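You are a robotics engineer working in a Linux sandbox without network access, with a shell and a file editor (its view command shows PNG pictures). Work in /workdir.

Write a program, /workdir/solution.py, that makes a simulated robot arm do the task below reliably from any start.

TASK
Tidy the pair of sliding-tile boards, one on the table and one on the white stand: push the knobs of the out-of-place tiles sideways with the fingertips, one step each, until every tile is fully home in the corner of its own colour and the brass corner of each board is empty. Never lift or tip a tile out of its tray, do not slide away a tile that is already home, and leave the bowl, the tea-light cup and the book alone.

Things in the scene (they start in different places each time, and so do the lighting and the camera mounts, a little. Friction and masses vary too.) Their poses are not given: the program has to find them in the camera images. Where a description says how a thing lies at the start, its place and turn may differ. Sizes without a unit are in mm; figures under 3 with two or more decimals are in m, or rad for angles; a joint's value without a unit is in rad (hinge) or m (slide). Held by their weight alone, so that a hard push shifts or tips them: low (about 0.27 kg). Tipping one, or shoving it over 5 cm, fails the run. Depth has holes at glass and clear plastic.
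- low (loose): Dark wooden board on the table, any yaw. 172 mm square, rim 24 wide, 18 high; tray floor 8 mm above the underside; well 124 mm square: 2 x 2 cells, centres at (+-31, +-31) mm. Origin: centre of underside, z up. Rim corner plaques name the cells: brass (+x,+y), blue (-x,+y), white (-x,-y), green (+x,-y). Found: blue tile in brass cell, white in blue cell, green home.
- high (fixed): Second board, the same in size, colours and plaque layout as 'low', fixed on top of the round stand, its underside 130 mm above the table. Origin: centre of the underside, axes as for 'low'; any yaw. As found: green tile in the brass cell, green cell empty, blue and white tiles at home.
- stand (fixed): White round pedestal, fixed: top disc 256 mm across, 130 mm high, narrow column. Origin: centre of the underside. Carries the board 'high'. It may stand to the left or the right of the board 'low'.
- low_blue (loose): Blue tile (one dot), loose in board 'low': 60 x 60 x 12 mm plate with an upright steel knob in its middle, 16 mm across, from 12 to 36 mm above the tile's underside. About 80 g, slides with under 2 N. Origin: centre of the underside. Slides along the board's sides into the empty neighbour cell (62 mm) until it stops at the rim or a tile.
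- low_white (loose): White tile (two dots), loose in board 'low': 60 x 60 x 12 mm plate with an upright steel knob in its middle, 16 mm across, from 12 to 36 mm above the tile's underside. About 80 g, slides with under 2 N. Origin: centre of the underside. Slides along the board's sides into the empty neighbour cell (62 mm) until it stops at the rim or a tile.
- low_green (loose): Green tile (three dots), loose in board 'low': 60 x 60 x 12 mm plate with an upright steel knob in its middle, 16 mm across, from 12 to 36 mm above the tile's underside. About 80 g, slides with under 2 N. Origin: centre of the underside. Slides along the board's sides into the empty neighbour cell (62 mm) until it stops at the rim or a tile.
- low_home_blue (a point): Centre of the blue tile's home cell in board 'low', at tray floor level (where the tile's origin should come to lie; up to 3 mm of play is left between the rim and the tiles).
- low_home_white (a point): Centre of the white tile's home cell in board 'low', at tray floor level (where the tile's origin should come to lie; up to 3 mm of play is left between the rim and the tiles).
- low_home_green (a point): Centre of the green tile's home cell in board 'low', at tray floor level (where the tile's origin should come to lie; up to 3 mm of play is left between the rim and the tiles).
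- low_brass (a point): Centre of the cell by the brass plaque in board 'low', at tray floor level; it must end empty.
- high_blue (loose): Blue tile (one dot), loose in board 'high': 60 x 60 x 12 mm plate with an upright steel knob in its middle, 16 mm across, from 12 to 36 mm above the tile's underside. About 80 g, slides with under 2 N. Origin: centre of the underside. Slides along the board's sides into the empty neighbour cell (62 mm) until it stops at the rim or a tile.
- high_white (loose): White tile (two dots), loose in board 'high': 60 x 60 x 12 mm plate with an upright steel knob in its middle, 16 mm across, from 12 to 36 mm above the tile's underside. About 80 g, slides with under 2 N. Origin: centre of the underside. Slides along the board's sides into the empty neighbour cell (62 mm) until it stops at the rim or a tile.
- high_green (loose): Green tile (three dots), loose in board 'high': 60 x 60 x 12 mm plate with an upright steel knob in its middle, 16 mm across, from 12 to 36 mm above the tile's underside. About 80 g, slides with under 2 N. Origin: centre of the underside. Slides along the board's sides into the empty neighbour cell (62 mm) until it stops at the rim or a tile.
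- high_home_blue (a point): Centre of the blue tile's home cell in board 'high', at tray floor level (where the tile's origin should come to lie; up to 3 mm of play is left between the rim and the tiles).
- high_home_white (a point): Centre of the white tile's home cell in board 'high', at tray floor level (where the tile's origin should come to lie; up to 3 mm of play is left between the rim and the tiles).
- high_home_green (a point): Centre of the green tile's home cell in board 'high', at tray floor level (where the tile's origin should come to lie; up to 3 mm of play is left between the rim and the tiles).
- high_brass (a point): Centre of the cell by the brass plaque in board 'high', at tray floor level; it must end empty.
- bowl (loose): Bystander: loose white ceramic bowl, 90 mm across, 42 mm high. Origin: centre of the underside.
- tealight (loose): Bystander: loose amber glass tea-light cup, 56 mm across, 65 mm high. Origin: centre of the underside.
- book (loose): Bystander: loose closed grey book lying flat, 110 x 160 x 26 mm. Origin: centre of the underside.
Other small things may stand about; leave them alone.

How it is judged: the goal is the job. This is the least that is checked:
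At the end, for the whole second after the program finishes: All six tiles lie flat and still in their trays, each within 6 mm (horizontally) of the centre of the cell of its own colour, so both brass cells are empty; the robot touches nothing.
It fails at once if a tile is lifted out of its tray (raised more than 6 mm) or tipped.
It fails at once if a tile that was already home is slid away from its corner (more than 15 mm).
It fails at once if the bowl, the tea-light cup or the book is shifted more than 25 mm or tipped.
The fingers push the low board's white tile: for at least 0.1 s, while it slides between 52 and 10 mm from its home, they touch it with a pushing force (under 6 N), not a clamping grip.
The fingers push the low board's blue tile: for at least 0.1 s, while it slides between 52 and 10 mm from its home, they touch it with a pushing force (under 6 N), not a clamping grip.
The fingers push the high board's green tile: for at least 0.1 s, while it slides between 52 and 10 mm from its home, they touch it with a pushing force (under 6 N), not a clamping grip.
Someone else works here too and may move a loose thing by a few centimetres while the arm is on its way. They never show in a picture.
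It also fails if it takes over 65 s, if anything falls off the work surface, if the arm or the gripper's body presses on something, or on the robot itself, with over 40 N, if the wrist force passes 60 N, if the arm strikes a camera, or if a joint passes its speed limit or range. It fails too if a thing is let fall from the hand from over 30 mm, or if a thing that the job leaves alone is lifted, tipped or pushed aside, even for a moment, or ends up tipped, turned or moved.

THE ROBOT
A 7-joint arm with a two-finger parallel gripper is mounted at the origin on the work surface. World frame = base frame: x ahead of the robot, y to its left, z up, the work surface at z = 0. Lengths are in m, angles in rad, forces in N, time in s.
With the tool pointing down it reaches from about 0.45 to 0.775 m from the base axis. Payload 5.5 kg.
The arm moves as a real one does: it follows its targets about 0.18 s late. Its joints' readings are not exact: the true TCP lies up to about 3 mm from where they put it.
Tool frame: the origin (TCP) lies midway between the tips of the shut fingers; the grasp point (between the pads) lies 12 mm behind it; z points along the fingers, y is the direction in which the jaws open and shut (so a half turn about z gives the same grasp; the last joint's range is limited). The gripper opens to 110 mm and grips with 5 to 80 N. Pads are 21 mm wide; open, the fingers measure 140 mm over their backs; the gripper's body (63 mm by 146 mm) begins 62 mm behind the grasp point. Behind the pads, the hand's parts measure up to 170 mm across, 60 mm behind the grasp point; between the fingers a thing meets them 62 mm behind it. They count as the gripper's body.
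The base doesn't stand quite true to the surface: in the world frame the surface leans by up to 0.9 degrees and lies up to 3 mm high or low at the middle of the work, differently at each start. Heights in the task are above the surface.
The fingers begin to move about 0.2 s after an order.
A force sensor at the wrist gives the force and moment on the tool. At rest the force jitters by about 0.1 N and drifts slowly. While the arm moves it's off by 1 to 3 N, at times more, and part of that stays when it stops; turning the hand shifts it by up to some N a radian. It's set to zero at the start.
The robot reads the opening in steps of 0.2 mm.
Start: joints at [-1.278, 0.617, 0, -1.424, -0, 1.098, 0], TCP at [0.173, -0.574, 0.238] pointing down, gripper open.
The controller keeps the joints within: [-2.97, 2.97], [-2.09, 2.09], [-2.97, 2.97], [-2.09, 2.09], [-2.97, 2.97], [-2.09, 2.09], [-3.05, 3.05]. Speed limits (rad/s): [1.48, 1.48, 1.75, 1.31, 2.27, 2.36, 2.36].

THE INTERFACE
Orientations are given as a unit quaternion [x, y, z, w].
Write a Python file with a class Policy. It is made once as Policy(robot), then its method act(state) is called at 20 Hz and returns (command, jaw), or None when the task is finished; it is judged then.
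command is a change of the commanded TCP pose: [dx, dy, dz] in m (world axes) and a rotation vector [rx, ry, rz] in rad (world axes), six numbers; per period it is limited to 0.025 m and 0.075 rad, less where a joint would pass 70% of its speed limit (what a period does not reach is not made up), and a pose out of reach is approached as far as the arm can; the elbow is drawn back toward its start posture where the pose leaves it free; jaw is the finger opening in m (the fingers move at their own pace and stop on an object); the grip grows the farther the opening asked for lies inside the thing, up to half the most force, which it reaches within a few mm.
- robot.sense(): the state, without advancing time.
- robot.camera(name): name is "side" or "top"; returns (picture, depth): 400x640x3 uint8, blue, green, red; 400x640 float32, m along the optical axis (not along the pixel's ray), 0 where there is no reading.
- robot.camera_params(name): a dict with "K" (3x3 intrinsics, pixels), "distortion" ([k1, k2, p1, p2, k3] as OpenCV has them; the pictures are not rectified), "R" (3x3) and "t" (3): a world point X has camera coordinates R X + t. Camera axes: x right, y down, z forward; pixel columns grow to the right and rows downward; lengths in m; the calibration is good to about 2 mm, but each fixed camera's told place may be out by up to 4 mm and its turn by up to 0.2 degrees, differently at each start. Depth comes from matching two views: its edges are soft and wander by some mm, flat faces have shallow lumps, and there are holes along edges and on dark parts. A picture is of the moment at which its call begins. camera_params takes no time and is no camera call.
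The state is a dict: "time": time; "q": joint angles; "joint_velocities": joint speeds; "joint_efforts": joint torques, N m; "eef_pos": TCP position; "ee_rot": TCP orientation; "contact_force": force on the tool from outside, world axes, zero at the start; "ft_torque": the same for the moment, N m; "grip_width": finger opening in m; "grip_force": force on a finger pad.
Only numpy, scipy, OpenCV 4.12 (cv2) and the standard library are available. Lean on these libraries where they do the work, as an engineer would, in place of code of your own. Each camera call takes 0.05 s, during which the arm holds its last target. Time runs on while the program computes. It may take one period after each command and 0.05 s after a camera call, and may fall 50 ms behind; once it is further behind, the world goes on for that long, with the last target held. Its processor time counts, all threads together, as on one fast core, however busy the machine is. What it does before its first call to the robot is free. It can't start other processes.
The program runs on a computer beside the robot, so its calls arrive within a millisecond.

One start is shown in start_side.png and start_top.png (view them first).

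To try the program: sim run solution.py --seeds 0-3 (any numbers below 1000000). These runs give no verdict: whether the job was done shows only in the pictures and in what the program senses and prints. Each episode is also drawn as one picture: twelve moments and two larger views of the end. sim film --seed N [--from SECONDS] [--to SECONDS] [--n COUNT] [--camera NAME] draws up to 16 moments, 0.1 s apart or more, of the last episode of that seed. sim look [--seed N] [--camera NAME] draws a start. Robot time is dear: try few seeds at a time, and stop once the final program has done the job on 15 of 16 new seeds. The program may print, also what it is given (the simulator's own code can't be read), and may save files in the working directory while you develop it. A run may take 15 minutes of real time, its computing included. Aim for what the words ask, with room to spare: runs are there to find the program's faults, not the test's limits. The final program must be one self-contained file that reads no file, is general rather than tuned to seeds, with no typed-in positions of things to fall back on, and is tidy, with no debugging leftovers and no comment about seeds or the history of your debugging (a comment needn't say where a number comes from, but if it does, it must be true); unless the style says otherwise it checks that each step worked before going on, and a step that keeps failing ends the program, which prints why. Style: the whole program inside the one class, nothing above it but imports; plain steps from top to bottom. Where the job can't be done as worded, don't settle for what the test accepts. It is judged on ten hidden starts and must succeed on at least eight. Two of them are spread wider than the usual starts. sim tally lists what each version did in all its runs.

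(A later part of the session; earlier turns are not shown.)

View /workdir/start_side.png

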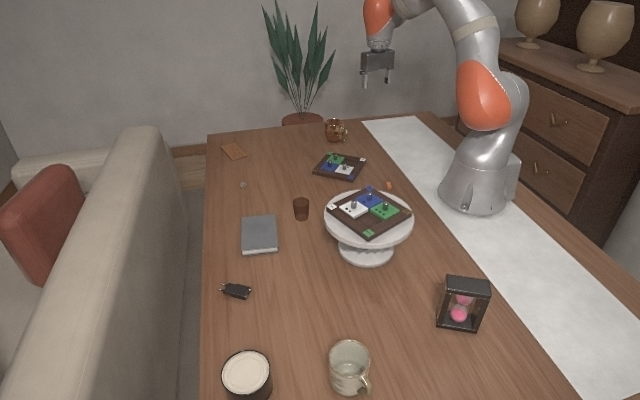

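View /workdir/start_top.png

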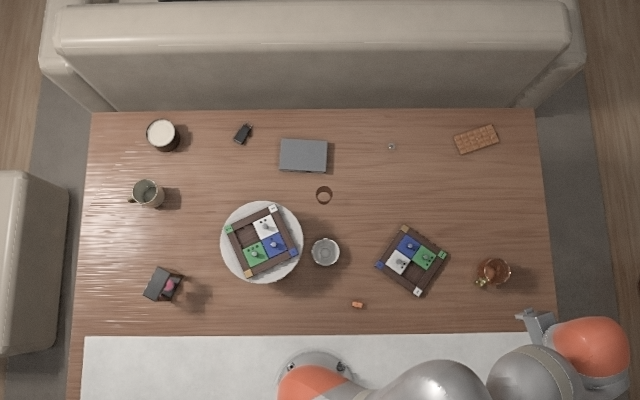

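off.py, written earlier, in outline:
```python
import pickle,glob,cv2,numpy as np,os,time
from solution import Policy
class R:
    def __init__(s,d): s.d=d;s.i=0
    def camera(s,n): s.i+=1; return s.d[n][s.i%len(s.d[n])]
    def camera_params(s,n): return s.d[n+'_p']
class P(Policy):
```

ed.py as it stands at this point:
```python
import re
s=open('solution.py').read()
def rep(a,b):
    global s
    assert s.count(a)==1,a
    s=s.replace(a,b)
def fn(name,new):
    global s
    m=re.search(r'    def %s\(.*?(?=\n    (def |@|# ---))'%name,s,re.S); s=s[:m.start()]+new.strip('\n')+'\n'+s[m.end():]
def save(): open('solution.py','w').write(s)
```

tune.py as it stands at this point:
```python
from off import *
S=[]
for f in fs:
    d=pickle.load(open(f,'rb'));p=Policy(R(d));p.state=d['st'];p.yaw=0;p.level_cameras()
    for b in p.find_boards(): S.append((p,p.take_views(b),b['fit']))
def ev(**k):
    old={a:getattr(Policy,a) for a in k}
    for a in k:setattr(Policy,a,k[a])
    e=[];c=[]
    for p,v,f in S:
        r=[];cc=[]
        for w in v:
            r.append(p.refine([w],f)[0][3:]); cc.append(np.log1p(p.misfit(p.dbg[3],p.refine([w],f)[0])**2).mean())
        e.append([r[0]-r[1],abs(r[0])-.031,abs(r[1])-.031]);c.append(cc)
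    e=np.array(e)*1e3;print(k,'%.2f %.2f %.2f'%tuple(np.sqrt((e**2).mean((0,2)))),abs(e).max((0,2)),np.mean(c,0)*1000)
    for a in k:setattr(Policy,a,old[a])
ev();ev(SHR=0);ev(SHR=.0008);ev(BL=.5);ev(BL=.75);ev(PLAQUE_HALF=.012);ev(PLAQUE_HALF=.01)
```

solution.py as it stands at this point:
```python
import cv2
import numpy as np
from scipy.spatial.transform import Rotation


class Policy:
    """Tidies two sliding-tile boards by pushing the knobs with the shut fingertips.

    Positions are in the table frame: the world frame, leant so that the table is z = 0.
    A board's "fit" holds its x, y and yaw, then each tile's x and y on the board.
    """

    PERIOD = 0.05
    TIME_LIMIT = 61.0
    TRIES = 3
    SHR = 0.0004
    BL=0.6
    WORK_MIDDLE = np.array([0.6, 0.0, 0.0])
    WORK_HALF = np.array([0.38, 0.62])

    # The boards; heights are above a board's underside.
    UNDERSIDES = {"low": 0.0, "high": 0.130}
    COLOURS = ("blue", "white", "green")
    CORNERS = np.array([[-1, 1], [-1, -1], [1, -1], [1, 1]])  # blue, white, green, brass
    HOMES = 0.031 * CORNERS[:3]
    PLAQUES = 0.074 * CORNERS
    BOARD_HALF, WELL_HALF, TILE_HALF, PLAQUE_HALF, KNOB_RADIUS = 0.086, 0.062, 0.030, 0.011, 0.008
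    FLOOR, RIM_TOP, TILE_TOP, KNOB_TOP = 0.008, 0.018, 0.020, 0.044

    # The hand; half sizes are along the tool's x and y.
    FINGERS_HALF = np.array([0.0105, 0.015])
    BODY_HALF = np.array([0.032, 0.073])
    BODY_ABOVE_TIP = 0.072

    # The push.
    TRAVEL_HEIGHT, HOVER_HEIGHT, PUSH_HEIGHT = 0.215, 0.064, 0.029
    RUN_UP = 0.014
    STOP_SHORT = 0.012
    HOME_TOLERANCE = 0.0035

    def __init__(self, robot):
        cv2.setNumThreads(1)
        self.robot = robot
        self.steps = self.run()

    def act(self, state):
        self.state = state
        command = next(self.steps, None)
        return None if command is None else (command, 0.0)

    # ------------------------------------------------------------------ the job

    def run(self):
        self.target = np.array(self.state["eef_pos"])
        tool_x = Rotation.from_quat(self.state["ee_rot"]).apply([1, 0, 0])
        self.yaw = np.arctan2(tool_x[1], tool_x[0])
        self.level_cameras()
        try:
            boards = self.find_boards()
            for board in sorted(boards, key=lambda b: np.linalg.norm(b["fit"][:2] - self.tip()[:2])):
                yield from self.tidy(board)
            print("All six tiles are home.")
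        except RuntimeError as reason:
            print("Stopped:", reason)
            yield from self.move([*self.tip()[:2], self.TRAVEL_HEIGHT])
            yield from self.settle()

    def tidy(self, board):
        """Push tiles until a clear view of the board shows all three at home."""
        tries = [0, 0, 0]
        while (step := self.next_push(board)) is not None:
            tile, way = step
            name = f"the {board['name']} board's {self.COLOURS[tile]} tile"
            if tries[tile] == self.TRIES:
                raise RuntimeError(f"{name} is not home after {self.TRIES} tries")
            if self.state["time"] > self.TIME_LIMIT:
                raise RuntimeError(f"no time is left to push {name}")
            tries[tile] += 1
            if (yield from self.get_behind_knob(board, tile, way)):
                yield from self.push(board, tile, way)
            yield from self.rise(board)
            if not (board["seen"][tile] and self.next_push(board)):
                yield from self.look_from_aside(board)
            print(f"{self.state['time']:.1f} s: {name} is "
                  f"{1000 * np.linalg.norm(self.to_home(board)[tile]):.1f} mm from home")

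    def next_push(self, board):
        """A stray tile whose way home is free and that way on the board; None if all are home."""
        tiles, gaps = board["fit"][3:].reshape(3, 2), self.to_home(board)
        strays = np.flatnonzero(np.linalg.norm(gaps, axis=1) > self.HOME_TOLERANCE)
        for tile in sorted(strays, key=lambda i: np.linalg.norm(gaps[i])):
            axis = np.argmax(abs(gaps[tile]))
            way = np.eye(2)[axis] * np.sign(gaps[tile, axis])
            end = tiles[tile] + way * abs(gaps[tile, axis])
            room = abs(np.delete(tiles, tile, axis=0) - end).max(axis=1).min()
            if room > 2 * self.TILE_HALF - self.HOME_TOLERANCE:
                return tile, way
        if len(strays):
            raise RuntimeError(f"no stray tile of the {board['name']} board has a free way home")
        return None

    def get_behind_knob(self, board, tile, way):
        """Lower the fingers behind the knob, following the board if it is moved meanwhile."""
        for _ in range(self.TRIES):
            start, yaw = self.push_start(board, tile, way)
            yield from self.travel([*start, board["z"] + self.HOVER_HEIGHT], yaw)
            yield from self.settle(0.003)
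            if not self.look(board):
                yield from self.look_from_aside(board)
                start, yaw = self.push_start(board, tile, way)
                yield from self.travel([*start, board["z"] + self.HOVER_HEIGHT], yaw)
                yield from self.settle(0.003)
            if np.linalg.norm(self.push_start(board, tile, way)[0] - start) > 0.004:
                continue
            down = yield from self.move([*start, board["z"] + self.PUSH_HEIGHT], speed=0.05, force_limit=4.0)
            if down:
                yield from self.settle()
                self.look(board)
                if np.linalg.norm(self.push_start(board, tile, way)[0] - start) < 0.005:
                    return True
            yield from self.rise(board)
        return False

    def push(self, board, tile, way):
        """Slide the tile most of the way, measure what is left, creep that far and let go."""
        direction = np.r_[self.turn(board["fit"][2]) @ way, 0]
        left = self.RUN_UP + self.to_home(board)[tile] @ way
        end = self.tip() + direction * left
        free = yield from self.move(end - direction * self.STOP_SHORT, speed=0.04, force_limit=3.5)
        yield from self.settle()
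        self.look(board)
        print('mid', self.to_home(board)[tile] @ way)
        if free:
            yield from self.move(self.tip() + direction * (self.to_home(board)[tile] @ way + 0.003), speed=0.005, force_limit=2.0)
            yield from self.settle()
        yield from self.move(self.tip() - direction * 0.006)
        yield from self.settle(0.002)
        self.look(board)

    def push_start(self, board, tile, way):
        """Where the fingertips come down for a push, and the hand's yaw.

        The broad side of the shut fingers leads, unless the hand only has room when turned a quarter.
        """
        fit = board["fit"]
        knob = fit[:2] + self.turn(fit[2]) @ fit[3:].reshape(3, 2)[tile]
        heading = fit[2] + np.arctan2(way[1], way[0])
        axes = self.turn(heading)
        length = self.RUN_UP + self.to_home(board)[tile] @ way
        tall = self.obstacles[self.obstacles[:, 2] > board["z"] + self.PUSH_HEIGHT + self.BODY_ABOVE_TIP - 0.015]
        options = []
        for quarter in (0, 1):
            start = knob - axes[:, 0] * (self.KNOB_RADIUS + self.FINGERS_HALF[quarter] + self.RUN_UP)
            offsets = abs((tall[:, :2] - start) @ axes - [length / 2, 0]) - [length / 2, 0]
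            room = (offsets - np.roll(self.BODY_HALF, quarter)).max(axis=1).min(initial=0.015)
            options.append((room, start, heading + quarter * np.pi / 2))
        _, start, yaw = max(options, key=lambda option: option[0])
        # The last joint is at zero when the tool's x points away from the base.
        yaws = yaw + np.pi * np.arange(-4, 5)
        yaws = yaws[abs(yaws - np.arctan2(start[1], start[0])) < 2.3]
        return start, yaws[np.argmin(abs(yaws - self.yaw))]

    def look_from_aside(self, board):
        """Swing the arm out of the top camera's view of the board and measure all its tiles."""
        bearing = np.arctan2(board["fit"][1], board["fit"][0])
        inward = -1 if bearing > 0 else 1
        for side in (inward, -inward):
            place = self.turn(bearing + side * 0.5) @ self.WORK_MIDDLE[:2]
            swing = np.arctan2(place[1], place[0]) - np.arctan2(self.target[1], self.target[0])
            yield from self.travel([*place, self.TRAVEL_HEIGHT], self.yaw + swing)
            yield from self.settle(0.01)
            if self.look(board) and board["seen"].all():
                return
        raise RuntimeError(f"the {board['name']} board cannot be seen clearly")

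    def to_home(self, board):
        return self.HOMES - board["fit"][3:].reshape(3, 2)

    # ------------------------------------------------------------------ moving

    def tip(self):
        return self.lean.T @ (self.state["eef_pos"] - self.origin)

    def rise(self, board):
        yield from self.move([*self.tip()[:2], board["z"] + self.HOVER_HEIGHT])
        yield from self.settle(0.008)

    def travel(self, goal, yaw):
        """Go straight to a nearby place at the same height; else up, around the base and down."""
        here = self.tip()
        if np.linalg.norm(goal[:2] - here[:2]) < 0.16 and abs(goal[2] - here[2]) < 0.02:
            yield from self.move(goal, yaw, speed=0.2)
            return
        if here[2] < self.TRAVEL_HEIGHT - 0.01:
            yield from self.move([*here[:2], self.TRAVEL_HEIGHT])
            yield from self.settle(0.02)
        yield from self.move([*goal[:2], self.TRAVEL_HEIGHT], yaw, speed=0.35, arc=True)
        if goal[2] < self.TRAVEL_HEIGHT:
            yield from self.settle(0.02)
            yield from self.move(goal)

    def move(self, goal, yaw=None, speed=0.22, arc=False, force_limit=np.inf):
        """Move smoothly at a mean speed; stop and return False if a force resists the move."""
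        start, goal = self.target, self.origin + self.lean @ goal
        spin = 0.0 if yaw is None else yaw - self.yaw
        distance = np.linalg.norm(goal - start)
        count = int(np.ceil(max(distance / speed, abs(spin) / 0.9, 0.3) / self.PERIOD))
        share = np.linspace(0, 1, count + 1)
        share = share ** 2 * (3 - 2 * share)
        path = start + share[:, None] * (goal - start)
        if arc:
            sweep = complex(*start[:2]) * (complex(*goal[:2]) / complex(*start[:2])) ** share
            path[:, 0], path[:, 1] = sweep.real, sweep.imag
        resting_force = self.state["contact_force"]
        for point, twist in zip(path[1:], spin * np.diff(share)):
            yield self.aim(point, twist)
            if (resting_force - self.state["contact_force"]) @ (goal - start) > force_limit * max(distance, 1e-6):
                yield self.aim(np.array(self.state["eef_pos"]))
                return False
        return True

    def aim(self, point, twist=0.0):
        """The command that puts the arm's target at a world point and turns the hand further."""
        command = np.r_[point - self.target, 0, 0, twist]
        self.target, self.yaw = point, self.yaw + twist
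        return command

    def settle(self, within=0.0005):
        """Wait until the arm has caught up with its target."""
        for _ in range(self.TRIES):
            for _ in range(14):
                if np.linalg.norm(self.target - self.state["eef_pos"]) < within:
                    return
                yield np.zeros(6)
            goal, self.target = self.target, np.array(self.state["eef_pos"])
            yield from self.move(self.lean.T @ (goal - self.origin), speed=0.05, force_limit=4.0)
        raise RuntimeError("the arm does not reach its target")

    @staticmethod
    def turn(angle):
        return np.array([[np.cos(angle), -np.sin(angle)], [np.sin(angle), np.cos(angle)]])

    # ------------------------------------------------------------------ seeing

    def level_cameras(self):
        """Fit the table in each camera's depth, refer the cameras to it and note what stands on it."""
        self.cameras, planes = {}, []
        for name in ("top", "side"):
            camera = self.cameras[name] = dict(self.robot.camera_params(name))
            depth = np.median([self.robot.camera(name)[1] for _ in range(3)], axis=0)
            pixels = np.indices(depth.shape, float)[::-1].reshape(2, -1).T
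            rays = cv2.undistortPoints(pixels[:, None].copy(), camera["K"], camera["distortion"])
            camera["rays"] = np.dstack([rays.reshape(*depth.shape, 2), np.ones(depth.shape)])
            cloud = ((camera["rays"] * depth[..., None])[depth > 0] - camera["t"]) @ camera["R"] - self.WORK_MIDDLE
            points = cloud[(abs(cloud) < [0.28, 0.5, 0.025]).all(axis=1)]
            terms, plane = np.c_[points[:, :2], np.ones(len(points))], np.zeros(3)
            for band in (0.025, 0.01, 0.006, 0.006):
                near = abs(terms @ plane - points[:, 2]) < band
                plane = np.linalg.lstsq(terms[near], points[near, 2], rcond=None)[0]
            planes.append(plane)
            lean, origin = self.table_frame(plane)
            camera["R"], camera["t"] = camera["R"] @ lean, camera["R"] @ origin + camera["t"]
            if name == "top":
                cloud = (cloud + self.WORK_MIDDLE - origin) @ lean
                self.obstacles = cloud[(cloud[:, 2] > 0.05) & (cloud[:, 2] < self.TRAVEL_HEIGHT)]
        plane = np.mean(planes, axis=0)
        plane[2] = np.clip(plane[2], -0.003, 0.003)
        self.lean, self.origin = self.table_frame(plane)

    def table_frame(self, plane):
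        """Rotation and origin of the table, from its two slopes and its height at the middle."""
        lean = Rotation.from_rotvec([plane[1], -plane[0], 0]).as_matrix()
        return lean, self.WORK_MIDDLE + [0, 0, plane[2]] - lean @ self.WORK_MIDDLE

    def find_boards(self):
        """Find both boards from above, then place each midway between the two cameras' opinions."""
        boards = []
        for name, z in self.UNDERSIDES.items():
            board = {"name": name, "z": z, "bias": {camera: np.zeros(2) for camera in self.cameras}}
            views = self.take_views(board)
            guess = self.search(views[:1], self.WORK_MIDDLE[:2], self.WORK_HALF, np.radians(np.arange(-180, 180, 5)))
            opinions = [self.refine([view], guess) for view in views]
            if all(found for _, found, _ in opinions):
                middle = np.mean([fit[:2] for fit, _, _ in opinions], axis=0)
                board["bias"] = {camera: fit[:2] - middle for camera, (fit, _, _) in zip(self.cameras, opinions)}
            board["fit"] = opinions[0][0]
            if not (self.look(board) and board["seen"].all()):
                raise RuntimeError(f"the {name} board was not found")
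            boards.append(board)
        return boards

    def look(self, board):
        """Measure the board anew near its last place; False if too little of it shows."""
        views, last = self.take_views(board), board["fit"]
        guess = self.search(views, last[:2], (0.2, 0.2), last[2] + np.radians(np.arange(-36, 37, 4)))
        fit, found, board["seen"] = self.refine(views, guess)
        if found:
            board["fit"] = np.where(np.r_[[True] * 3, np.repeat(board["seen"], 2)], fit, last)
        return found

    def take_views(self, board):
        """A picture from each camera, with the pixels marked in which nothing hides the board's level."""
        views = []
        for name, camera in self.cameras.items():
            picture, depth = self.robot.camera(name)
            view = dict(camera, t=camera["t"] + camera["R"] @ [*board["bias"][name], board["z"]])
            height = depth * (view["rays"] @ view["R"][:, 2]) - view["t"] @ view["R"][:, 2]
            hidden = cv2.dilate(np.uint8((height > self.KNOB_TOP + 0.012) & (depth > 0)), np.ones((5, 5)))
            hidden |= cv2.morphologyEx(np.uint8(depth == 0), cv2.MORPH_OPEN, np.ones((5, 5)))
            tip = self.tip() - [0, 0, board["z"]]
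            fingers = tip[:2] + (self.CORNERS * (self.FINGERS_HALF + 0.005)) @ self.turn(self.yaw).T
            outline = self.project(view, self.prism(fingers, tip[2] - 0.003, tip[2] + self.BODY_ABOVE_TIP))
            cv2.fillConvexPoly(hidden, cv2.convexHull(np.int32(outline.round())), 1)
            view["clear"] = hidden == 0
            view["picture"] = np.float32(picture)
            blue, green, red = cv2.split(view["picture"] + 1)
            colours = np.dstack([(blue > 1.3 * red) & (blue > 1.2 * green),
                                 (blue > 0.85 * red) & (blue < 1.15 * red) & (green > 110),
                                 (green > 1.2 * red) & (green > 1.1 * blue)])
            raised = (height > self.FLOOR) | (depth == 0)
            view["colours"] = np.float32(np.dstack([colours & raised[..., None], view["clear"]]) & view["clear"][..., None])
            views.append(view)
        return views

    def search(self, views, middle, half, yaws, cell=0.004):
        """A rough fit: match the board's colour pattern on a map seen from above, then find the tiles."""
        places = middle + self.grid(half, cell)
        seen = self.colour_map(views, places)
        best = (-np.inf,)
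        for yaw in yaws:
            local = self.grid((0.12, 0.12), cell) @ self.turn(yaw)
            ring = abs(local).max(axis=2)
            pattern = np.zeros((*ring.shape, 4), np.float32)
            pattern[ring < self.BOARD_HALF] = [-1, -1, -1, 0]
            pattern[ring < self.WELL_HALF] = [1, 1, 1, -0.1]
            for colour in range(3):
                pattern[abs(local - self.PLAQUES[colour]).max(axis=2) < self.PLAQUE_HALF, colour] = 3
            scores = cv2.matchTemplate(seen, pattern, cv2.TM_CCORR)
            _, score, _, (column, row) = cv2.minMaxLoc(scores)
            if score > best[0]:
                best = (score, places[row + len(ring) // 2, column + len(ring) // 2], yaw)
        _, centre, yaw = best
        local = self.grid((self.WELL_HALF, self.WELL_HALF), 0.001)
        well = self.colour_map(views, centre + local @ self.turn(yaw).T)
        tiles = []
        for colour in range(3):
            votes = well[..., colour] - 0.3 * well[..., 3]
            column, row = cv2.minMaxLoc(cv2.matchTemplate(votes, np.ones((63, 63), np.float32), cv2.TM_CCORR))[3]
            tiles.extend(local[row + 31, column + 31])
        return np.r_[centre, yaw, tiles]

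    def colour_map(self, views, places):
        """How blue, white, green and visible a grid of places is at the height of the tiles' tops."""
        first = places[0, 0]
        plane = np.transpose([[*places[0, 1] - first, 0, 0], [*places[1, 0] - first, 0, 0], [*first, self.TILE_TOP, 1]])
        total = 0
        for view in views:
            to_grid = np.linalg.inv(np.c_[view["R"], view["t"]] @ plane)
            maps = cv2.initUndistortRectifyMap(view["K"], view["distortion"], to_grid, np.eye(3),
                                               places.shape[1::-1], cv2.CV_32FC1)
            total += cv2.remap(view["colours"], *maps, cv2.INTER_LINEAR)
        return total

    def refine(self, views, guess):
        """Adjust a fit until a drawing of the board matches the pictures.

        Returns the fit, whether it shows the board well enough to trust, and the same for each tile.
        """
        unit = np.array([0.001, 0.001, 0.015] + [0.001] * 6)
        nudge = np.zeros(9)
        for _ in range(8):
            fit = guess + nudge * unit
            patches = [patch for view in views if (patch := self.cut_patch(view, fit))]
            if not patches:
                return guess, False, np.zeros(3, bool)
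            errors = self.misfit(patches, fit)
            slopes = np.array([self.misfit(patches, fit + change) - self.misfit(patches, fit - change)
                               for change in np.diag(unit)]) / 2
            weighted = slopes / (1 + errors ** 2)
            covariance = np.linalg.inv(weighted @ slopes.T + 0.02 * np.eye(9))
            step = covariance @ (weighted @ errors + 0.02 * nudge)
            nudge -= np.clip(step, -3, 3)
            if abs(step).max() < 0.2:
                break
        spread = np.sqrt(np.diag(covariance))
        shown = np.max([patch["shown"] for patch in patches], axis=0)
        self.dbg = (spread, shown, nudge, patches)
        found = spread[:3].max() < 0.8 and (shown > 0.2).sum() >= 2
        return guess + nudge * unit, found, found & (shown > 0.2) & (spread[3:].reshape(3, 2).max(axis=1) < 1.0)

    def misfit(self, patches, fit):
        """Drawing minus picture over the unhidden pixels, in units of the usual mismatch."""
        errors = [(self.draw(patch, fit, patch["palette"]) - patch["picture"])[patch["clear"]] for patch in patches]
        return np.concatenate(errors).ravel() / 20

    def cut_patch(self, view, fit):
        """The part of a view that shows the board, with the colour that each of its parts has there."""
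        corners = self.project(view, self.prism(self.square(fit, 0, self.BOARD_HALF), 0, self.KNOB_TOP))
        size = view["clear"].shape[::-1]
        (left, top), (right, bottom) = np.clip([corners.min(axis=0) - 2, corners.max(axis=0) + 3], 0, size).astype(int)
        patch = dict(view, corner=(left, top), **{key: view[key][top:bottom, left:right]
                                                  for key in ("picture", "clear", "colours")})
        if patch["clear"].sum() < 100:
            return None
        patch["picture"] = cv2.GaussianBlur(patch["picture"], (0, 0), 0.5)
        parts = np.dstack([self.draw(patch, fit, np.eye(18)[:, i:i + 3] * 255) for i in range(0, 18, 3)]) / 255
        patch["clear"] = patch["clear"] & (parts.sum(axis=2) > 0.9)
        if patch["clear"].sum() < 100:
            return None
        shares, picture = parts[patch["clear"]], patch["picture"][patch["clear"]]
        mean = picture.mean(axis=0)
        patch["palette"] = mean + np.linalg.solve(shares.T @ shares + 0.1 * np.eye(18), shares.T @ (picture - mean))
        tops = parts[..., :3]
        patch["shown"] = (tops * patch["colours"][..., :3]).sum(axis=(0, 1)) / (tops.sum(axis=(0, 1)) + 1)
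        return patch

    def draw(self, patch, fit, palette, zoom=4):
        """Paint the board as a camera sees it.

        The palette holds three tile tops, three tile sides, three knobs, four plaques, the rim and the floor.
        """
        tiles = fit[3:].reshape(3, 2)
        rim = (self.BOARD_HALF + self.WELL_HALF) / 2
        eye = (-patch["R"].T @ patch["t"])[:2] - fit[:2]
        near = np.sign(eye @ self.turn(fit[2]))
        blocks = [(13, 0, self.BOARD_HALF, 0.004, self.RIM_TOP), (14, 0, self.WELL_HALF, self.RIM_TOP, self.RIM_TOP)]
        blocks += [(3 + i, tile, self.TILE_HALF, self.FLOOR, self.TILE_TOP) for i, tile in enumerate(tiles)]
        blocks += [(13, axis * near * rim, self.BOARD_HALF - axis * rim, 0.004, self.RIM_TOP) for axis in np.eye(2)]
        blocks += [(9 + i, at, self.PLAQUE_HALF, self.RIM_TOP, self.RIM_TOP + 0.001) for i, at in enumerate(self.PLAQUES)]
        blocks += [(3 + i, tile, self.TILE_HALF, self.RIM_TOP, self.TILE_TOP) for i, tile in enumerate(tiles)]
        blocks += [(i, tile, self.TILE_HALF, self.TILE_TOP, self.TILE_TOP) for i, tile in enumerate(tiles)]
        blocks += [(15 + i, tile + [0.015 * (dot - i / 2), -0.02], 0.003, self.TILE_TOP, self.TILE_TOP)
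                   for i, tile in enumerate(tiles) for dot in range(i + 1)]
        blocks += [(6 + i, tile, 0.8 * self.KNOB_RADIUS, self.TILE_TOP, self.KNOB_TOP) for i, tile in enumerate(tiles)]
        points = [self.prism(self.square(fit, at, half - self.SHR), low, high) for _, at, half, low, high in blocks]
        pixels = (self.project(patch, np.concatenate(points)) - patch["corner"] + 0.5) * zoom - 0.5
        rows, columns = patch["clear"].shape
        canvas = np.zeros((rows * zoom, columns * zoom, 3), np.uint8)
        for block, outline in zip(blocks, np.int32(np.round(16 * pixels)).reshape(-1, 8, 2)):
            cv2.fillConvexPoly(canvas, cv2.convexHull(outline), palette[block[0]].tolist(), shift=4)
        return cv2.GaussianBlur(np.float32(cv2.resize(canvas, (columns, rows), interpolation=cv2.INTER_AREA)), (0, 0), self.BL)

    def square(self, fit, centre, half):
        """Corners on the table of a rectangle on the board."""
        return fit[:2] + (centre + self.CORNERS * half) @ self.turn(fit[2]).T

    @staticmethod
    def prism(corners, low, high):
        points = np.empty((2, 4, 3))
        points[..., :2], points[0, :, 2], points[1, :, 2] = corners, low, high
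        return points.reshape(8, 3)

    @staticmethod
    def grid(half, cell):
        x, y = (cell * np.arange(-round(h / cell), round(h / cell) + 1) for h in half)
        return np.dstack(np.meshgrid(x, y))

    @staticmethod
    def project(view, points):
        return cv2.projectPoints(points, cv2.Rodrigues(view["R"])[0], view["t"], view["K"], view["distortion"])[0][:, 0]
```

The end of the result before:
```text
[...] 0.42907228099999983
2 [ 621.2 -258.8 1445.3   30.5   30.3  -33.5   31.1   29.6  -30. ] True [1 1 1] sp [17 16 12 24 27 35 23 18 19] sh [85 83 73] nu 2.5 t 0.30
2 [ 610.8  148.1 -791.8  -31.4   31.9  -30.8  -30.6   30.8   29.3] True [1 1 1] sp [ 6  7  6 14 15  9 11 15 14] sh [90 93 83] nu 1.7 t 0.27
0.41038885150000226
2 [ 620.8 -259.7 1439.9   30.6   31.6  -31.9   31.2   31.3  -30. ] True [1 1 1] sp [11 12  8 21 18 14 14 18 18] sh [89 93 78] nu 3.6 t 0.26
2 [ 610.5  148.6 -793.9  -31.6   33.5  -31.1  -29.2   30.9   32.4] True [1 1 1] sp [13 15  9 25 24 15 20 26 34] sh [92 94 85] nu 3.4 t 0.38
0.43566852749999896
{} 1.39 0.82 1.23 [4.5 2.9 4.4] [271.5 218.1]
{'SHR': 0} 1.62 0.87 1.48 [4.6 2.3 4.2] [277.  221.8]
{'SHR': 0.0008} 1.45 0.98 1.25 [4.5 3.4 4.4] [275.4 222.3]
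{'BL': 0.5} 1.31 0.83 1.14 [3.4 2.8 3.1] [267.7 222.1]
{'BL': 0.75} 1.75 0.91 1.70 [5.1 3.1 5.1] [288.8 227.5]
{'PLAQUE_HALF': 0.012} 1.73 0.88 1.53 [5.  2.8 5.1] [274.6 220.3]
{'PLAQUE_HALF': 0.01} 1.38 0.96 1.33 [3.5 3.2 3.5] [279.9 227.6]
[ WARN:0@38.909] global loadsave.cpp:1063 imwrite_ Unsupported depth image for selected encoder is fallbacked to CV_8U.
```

```bash
cd /workdir; cat > res.py <<'E'
from off import *
import cProfile
rows=[]
for f in (fs[0],fs[4]):
    d=pickle.load(open(f,'rb'));p=Policy(R(d));p.state=d['st'];p.yaw=0;p.level_cameras()
    for b in p.find_boards():
        row=[]
        for w in p.take_views(b):
            r=p.refine([w],b['fit'])[0];pa=p.dbg[3][0];m=p.draw(pa,r,pa['palette'])
            for a in (pa['picture'],m,128+3*(pa['picture']-m)*pa['clear'][...,None]): row.append(cv2.resize(a,(330,330),interpolation=0))
        rows.append(np.hstack(row))
cv2.imwrite('a.png',np.clip(np.vstack(rows),0,255).astype(np.uint8))
cProfile.run('p.level_cameras();p.find_boards()',sort='tottime')
E
OMP_NUM_THREADS=1 python3 res.py | head -22
```

View /workdir/a.png

```text
         392753 function calls in 3.694 seconds

   Ordered by: internal time

   ncalls  tottime  percall  cumtime  percall filename:lineno(function)
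      194    1.536    0.008    1.536    0.008 {matchTemplate}
    37107    0.236    0.000    0.420    0.000 solution.py:443(square)
     1425    0.210    0.000    1.429    0.001 solution.py:417(draw)
     1425    0.199    0.000    0.199    0.000 {resize}
    37058    0.185    0.000    0.185    0.000 {fillConvexPoly}
    38726    0.159    0.000    0.200    0.000 solution.py:239(turn)
     1261    0.149    0.000    0.149    0.000 {method 'reduce' of 'numpy.ufunc' objects}
     1490    0.104    0.000    0.104    0.000 {projectPoints}
      798    0.094    0.000    1.178    0.001 solution.py:391(misfit)
    37115    0.087    0.000    0.118    0.000 solution.py:447(prism)
        4    0.064    0.016    0.091    0.023 solution.py:301(take_views)
        4    0.062    0.015    1.795    0.449 solution.py:325(search)
        1    0.058    0.058    0.148    0.148 solution.py:245(level_cameras)
     1482    0.057    0.000    0.057    0.000 {GaussianBlur}
    39618    0.043    0.000    0.043    0.000 {built-in method numpy.array}
    37058    0.043    0.000    0.043    0.000 {convexHull}
      265    0.040    0.000    0.043    0.000 _shape_base_impl.py:676(dstack)
```

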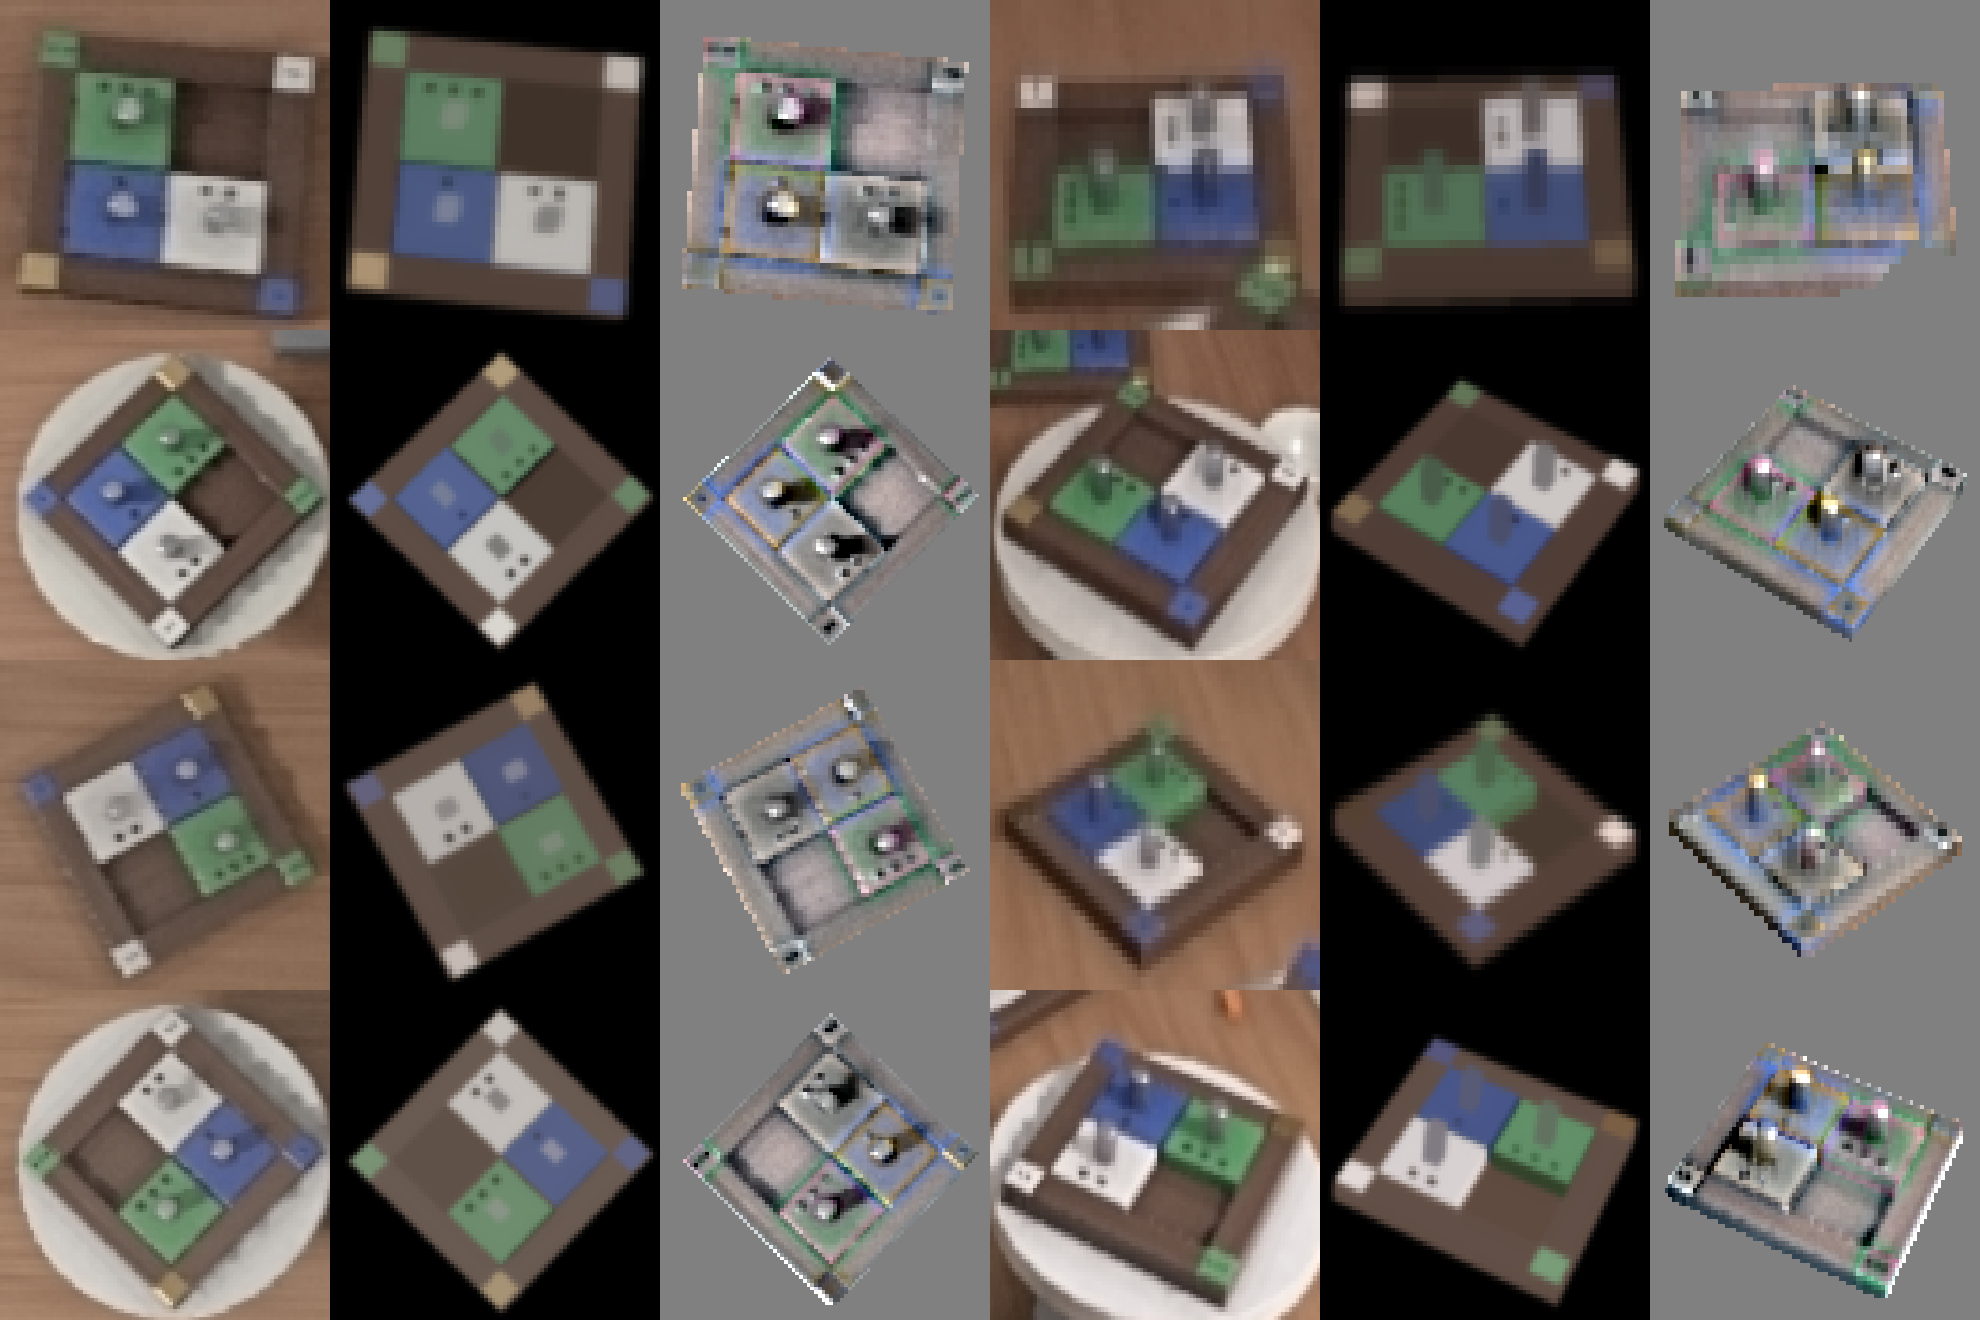

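```bash
cd /workdir; cat > e2.py <<'E'
from ed import *
fn('misfit','''
    def misfit(self, patches, fit):
        """Drawing minus picture over the unhidden pixels, in units of the usual mismatch."""
        errors = []
        for patch in patches:
            layers = cv2.split(self.draw(patch, fit, patch["palette"]))
            drawing = cv2.merge([cv2.GaussianBlur(layer, (0, 0), blur) for layer, blur in zip(layers, self.BLUR)])
            errors.append((drawing - patch["picture"])[patch["clear"]] / self.MISMATCH)
        return np.concatenate(errors).ravel()
''')
fn('cut_patch','''
    def cut_patch(self, view, fit):
        """The part of a view that shows the board, with the colour that each of its parts has there."""
        corners = self.project(view, fit, [(0, 0, self.BOARD_HALF, self.BOARD_HALF, 0, self.KNOB_TOP)])[0]
        size = view["clear"].shape[::-1]
        (left, top), (right, bottom) = np.clip([corners.min(axis=0) - 2, corners.max(axis=0) + 3], 0, size).astype(int)
        patch = dict(view, corner=(left, top))
        for key in ("picture", "clear", "colours"):
            patch[key] = view[key][top:bottom, left:right]
        if patch["clear"].sum() < 100:
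            return None
        parts = np.dstack([self.draw(patch, fit, three) for three in np.hsplit(255 * np.eye(24), 8)]) / 255
        clear = patch["clear"] = patch["clear"] & (parts[..., -1] < 0.1)
        if clear.sum() < 100:
            return None
        patch["palette"] = np.empty((24, 3))
        for layer, blur in enumerate(self.BLUR):
            shares, values = cv2.GaussianBlur(parts, (0, 0), blur)[clear], patch["picture"][clear, layer]
            patch["palette"][:, layer] = values.mean() + np.linalg.solve(
                shares.T @ shares + 0.1 * np.eye(24), shares.T @ (values - values.mean()))
        tops = parts[..., :3]
        patch["shown"] = (tops * patch["colours"][..., :3]).sum(axis=(0, 1)) / (tops.sum(axis=(0, 1)) + 1)
        return patch
''')
fn('draw','''
    def draw(self, patch, fit, palette, zoom=4):
        """Paint the board as a camera sees it, from the bottom up, each part in its row of the palette."""
        tops, sides, dots, knobs, plaques, rim, floor, wall, knob_top, around = 0, 3, 6, 9, 12, 16, 17, 18, 19, -1
        outer, inner, half, knob = self.BOARD_HALF, self.WELL_HALF, self.TILE_HALF - self.SHR, 0.8 * self.KNOB_RADIUS
        tiles = list(enumerate(fit[3:].reshape(3, 2)))
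        eye = (-patch["t"] @ patch["R"])[:2] - fit[:2]
        near_x, near_y = np.sign(eye @ self.turn(fit[2])) * (outer + inner) / 2
        blocks = [(rim, 0, 0, outer, outer, self.RIM_TOP, self.RIM_TOP),
                  (wall, 0, 0, inner, inner, self.RIM_TOP, self.RIM_TOP),
                  (floor, 0, 0, inner, inner, self.FLOOR, self.FLOOR)]
        blocks += [(sides + i, x, y, half, half, self.FLOOR, self.TILE_TOP) for i, (x, y) in tiles]
        blocks += [(rim, near_x, 0, (outer - inner) / 2, outer, 0, self.RIM_TOP),
                   (rim, 0, near_y, outer, (outer - inner) / 2, 0, self.RIM_TOP)]
        blocks += [(plaques + i, x, y, self.PLAQUE_HALF, self.PLAQUE_HALF, self.RIM_TOP, self.RIM_TOP + self.PH)
                   for i, (x, y) in enumerate(self.PLAQUES)]
        blocks += [(sides + i, x, y, half, half, self.RIM_TOP, self.TILE_TOP) for i, (x, y) in tiles]
        blocks += [(tops + i, x, y, half, half, self.TILE_TOP, self.TILE_TOP) for i, (x, y) in tiles]
        blocks += [(dots + i, x + self.DS * (dot - i / 2), y - self.DY, 0.003, 0.003, self.TILE_TOP, self.TILE_TOP)
                   for i, (x, y) in tiles for dot in range(i + 1)]
        blocks += [(knobs + i, x, y, knob, knob, self.TILE_TOP, self.KNOB_TOP) for i, (x, y) in tiles]
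        blocks += [(knob_top, x, y, knob, knob, self.KNOB_TOP, self.KNOB_TOP) for _, (x, y) in tiles]
        pixels = (self.project(patch, fit, np.array(blocks)[:, 1:]) - patch["corner"] + 0.5) * zoom - 0.5
        rows, columns = patch["clear"].shape
        canvas = np.empty((rows * zoom, columns * zoom, 3), np.uint8)
        cv2.rectangle(canvas, (0, 0), canvas.shape[1::-1], palette[around].tolist(), cv2.FILLED)
        for block, outline in zip(blocks, np.int32(np.round(16 * pixels))):
            cv2.fillConvexPoly(canvas, cv2.convexHull(outline), palette[block[0]].tolist(), shift=4)
        return np.float32(cv2.resize(canvas, (columns, rows), interpolation=cv2.INTER_AREA))
''')
import ed
ed.s=ed.s[:ed.s.index("    def square(")]+'''    def project(self, view, pose, blocks):
        """The eight corner pixels of blocks (x, y, half x, half y, bottom, top) in a frame at x, y, yaw."""
        blocks = np.asarray(blocks)
        points = np.empty((len(blocks), 2, 4, 3))
        flat = blocks[:, None, :2] + self.CORNERS * blocks[:, None, 2:4]
        points[..., :2] = (pose[:2] + flat @ self.turn(pose[2]).T)[:, None]
        points[..., 2] = blocks[:, 4:, None]
        pixels, _ = cv2.projectPoints(points.reshape(-1, 3), cv2.Rodrigues(view["R"])[0], view["t"],
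                                      view["K"], view["distortion"])
        return pixels.reshape(-1, 8, 2)

    @staticmethod
    def grid(half, cell):
        x, y = (cell * np.arange(-round(h / cell), round(h / cell) + 1) for h in half)
        return np.dstack(np.meshgrid(x, y))
'''
rep('''            tip = self.tip() - [0, 0, board["z"]]
            fingers = tip[:2] + (self.CORNERS * (self.FINGERS_HALF + 0.005)) @ self.turn(self.yaw).T
            outline = self.project(view, self.prism(fingers, tip[2] - 0.003, tip[2] + self.BODY_ABOVE_TIP))
''','''            x, y, z = self.tip() - [0, 0, board["z"]]
            fingers = (0, 0, *self.FINGERS_HALF + 0.004, z - 0.003, z + self.BODY_ABOVE_TIP)
            outline = self.project(view, (x, y, self.yaw), [fingers])[0]
''')
rep('''np.float32(picture)
            blue, green, red = cv2.split(view["picture"] + 1)''','''cv2.GaussianBlur(np.float32(cv2.cvtColor(picture, cv2.COLOR_BGR2YCrCb)), (0, 0), 0.6)
            blue, green, red = cv2.split(np.float32(picture))''')
rep("    BL=0.6\n","    BLUR=(0.6,1.3,1.3)\n    MISMATCH=(20,5,5)\n    PH=.001\n    DS=.015\n    DY=.02\n")
rep("np.radians(np.arange(-180, 180, 5)))","np.radians(np.arange(-180, 180, 8)), 0.007)\n            guess = self.search(views[:1], guess[:2], (0.14, 0.14), guess[2] + np.radians(np.arange(-9, 10, 3)))")
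save()
E
python3 e2.py; sed -i '$d' tune.py; cat >> tune.py <<'E'
import sys
exec(sys.argv[1])
E
export OMP_NUM_THREADS=1
python3 tune.py "ev();ev(SHR=0);ev(SHR=.0008);ev(BLUR=(.6,1.1,1.1));ev(BLUR=(.6,1.6,1.6))" >t1 &
python3 tune.py "ev(BLUR=(.5,1.3,1.3));ev(MISMATCH=(20,3,3));ev(MISMATCH=(20,10,10));ev(MISMATCH=(10,4,4))" >t2 &
python3 tune.py "ev(PH=0);ev(PH=.002);ev(PLAQUE_HALF=.0105);ev(PLAQUE_HALF=.0115)" >t3 &
python3 tune.py "ev(DS=.014);ev(DS=.016);ev(DY=.019);ev(DY=.021)" >t4; wait; cat t1 t2 t3 t4
```

```text
{} 0.96 0.78 1.35 [3.6 2.1 3.7] [105.9 101.6]
{'SHR': 0} 0.93 0.76 1.41 [2.8 2.2 3.4] [105.5 101.5]
{'SHR': 0.0008} 1.06 0.79 1.30 [3.8 2.  3.8] [108.  102.5]
{'BLUR': (0.6, 1.1, 1.1)} 0.93 0.82 1.35 [2.8 2.2 3.7] [119.4 118.9]
{'BLUR': (0.6, 1.6, 1.6)} 1.07 0.75 1.41 [5.6 2.1 5.4] [91.8 83.9]
{'BLUR': (0.5, 1.3, 1.3)} 0.96 0.80 1.38 [3.7 2.1 3.9] [105.7 103.7]
{'MISMATCH': (20, 3, 3)} 0.98 0.79 1.42 [4.9 2.4 4.7] [155.4 162.8]
{'MISMATCH': (20, 10, 10)} 0.99 0.86 1.31 [3.  2.3 3.9] [79.7 69. ]
{'MISMATCH': (10, 4, 4)} 0.90 0.80 1.34 [2.8 2.2 4. ] [231.6 217.1]
{'PH': 0} 1.01 0.78 1.48 [3.2 2.1 4.1] [106.2 102.9]
{'PH': 0.002} 0.99 0.77 1.29 [3.2 2.1 3.7] [105.8 102.1]
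{'PLAQUE_HALF': 0.0105} 0.95 0.82 1.35 [4.  2.2 4. ] [107.1 103.7]
{'PLAQUE_HALF': 0.0115} 0.97 0.77 1.41 [3.2 2.1 3.9] [106.  101.3]
{'DS': 0.014} 0.92 0.78 1.33 [3.2 2.1 3.6] [105.7 101.4]
{'DS': 0.016} 0.96 0.78 1.37 [3.6 2.1 3.6] [106.4 102.2]
{'DY': 0.019} 0.94 0.79 1.35 [3.4 2.1 3.5] [106.  101.5]
{'DY': 0.021} 0.89 0.78 1.31 [3.4 2.1 3.7] [107.  102.6]
```

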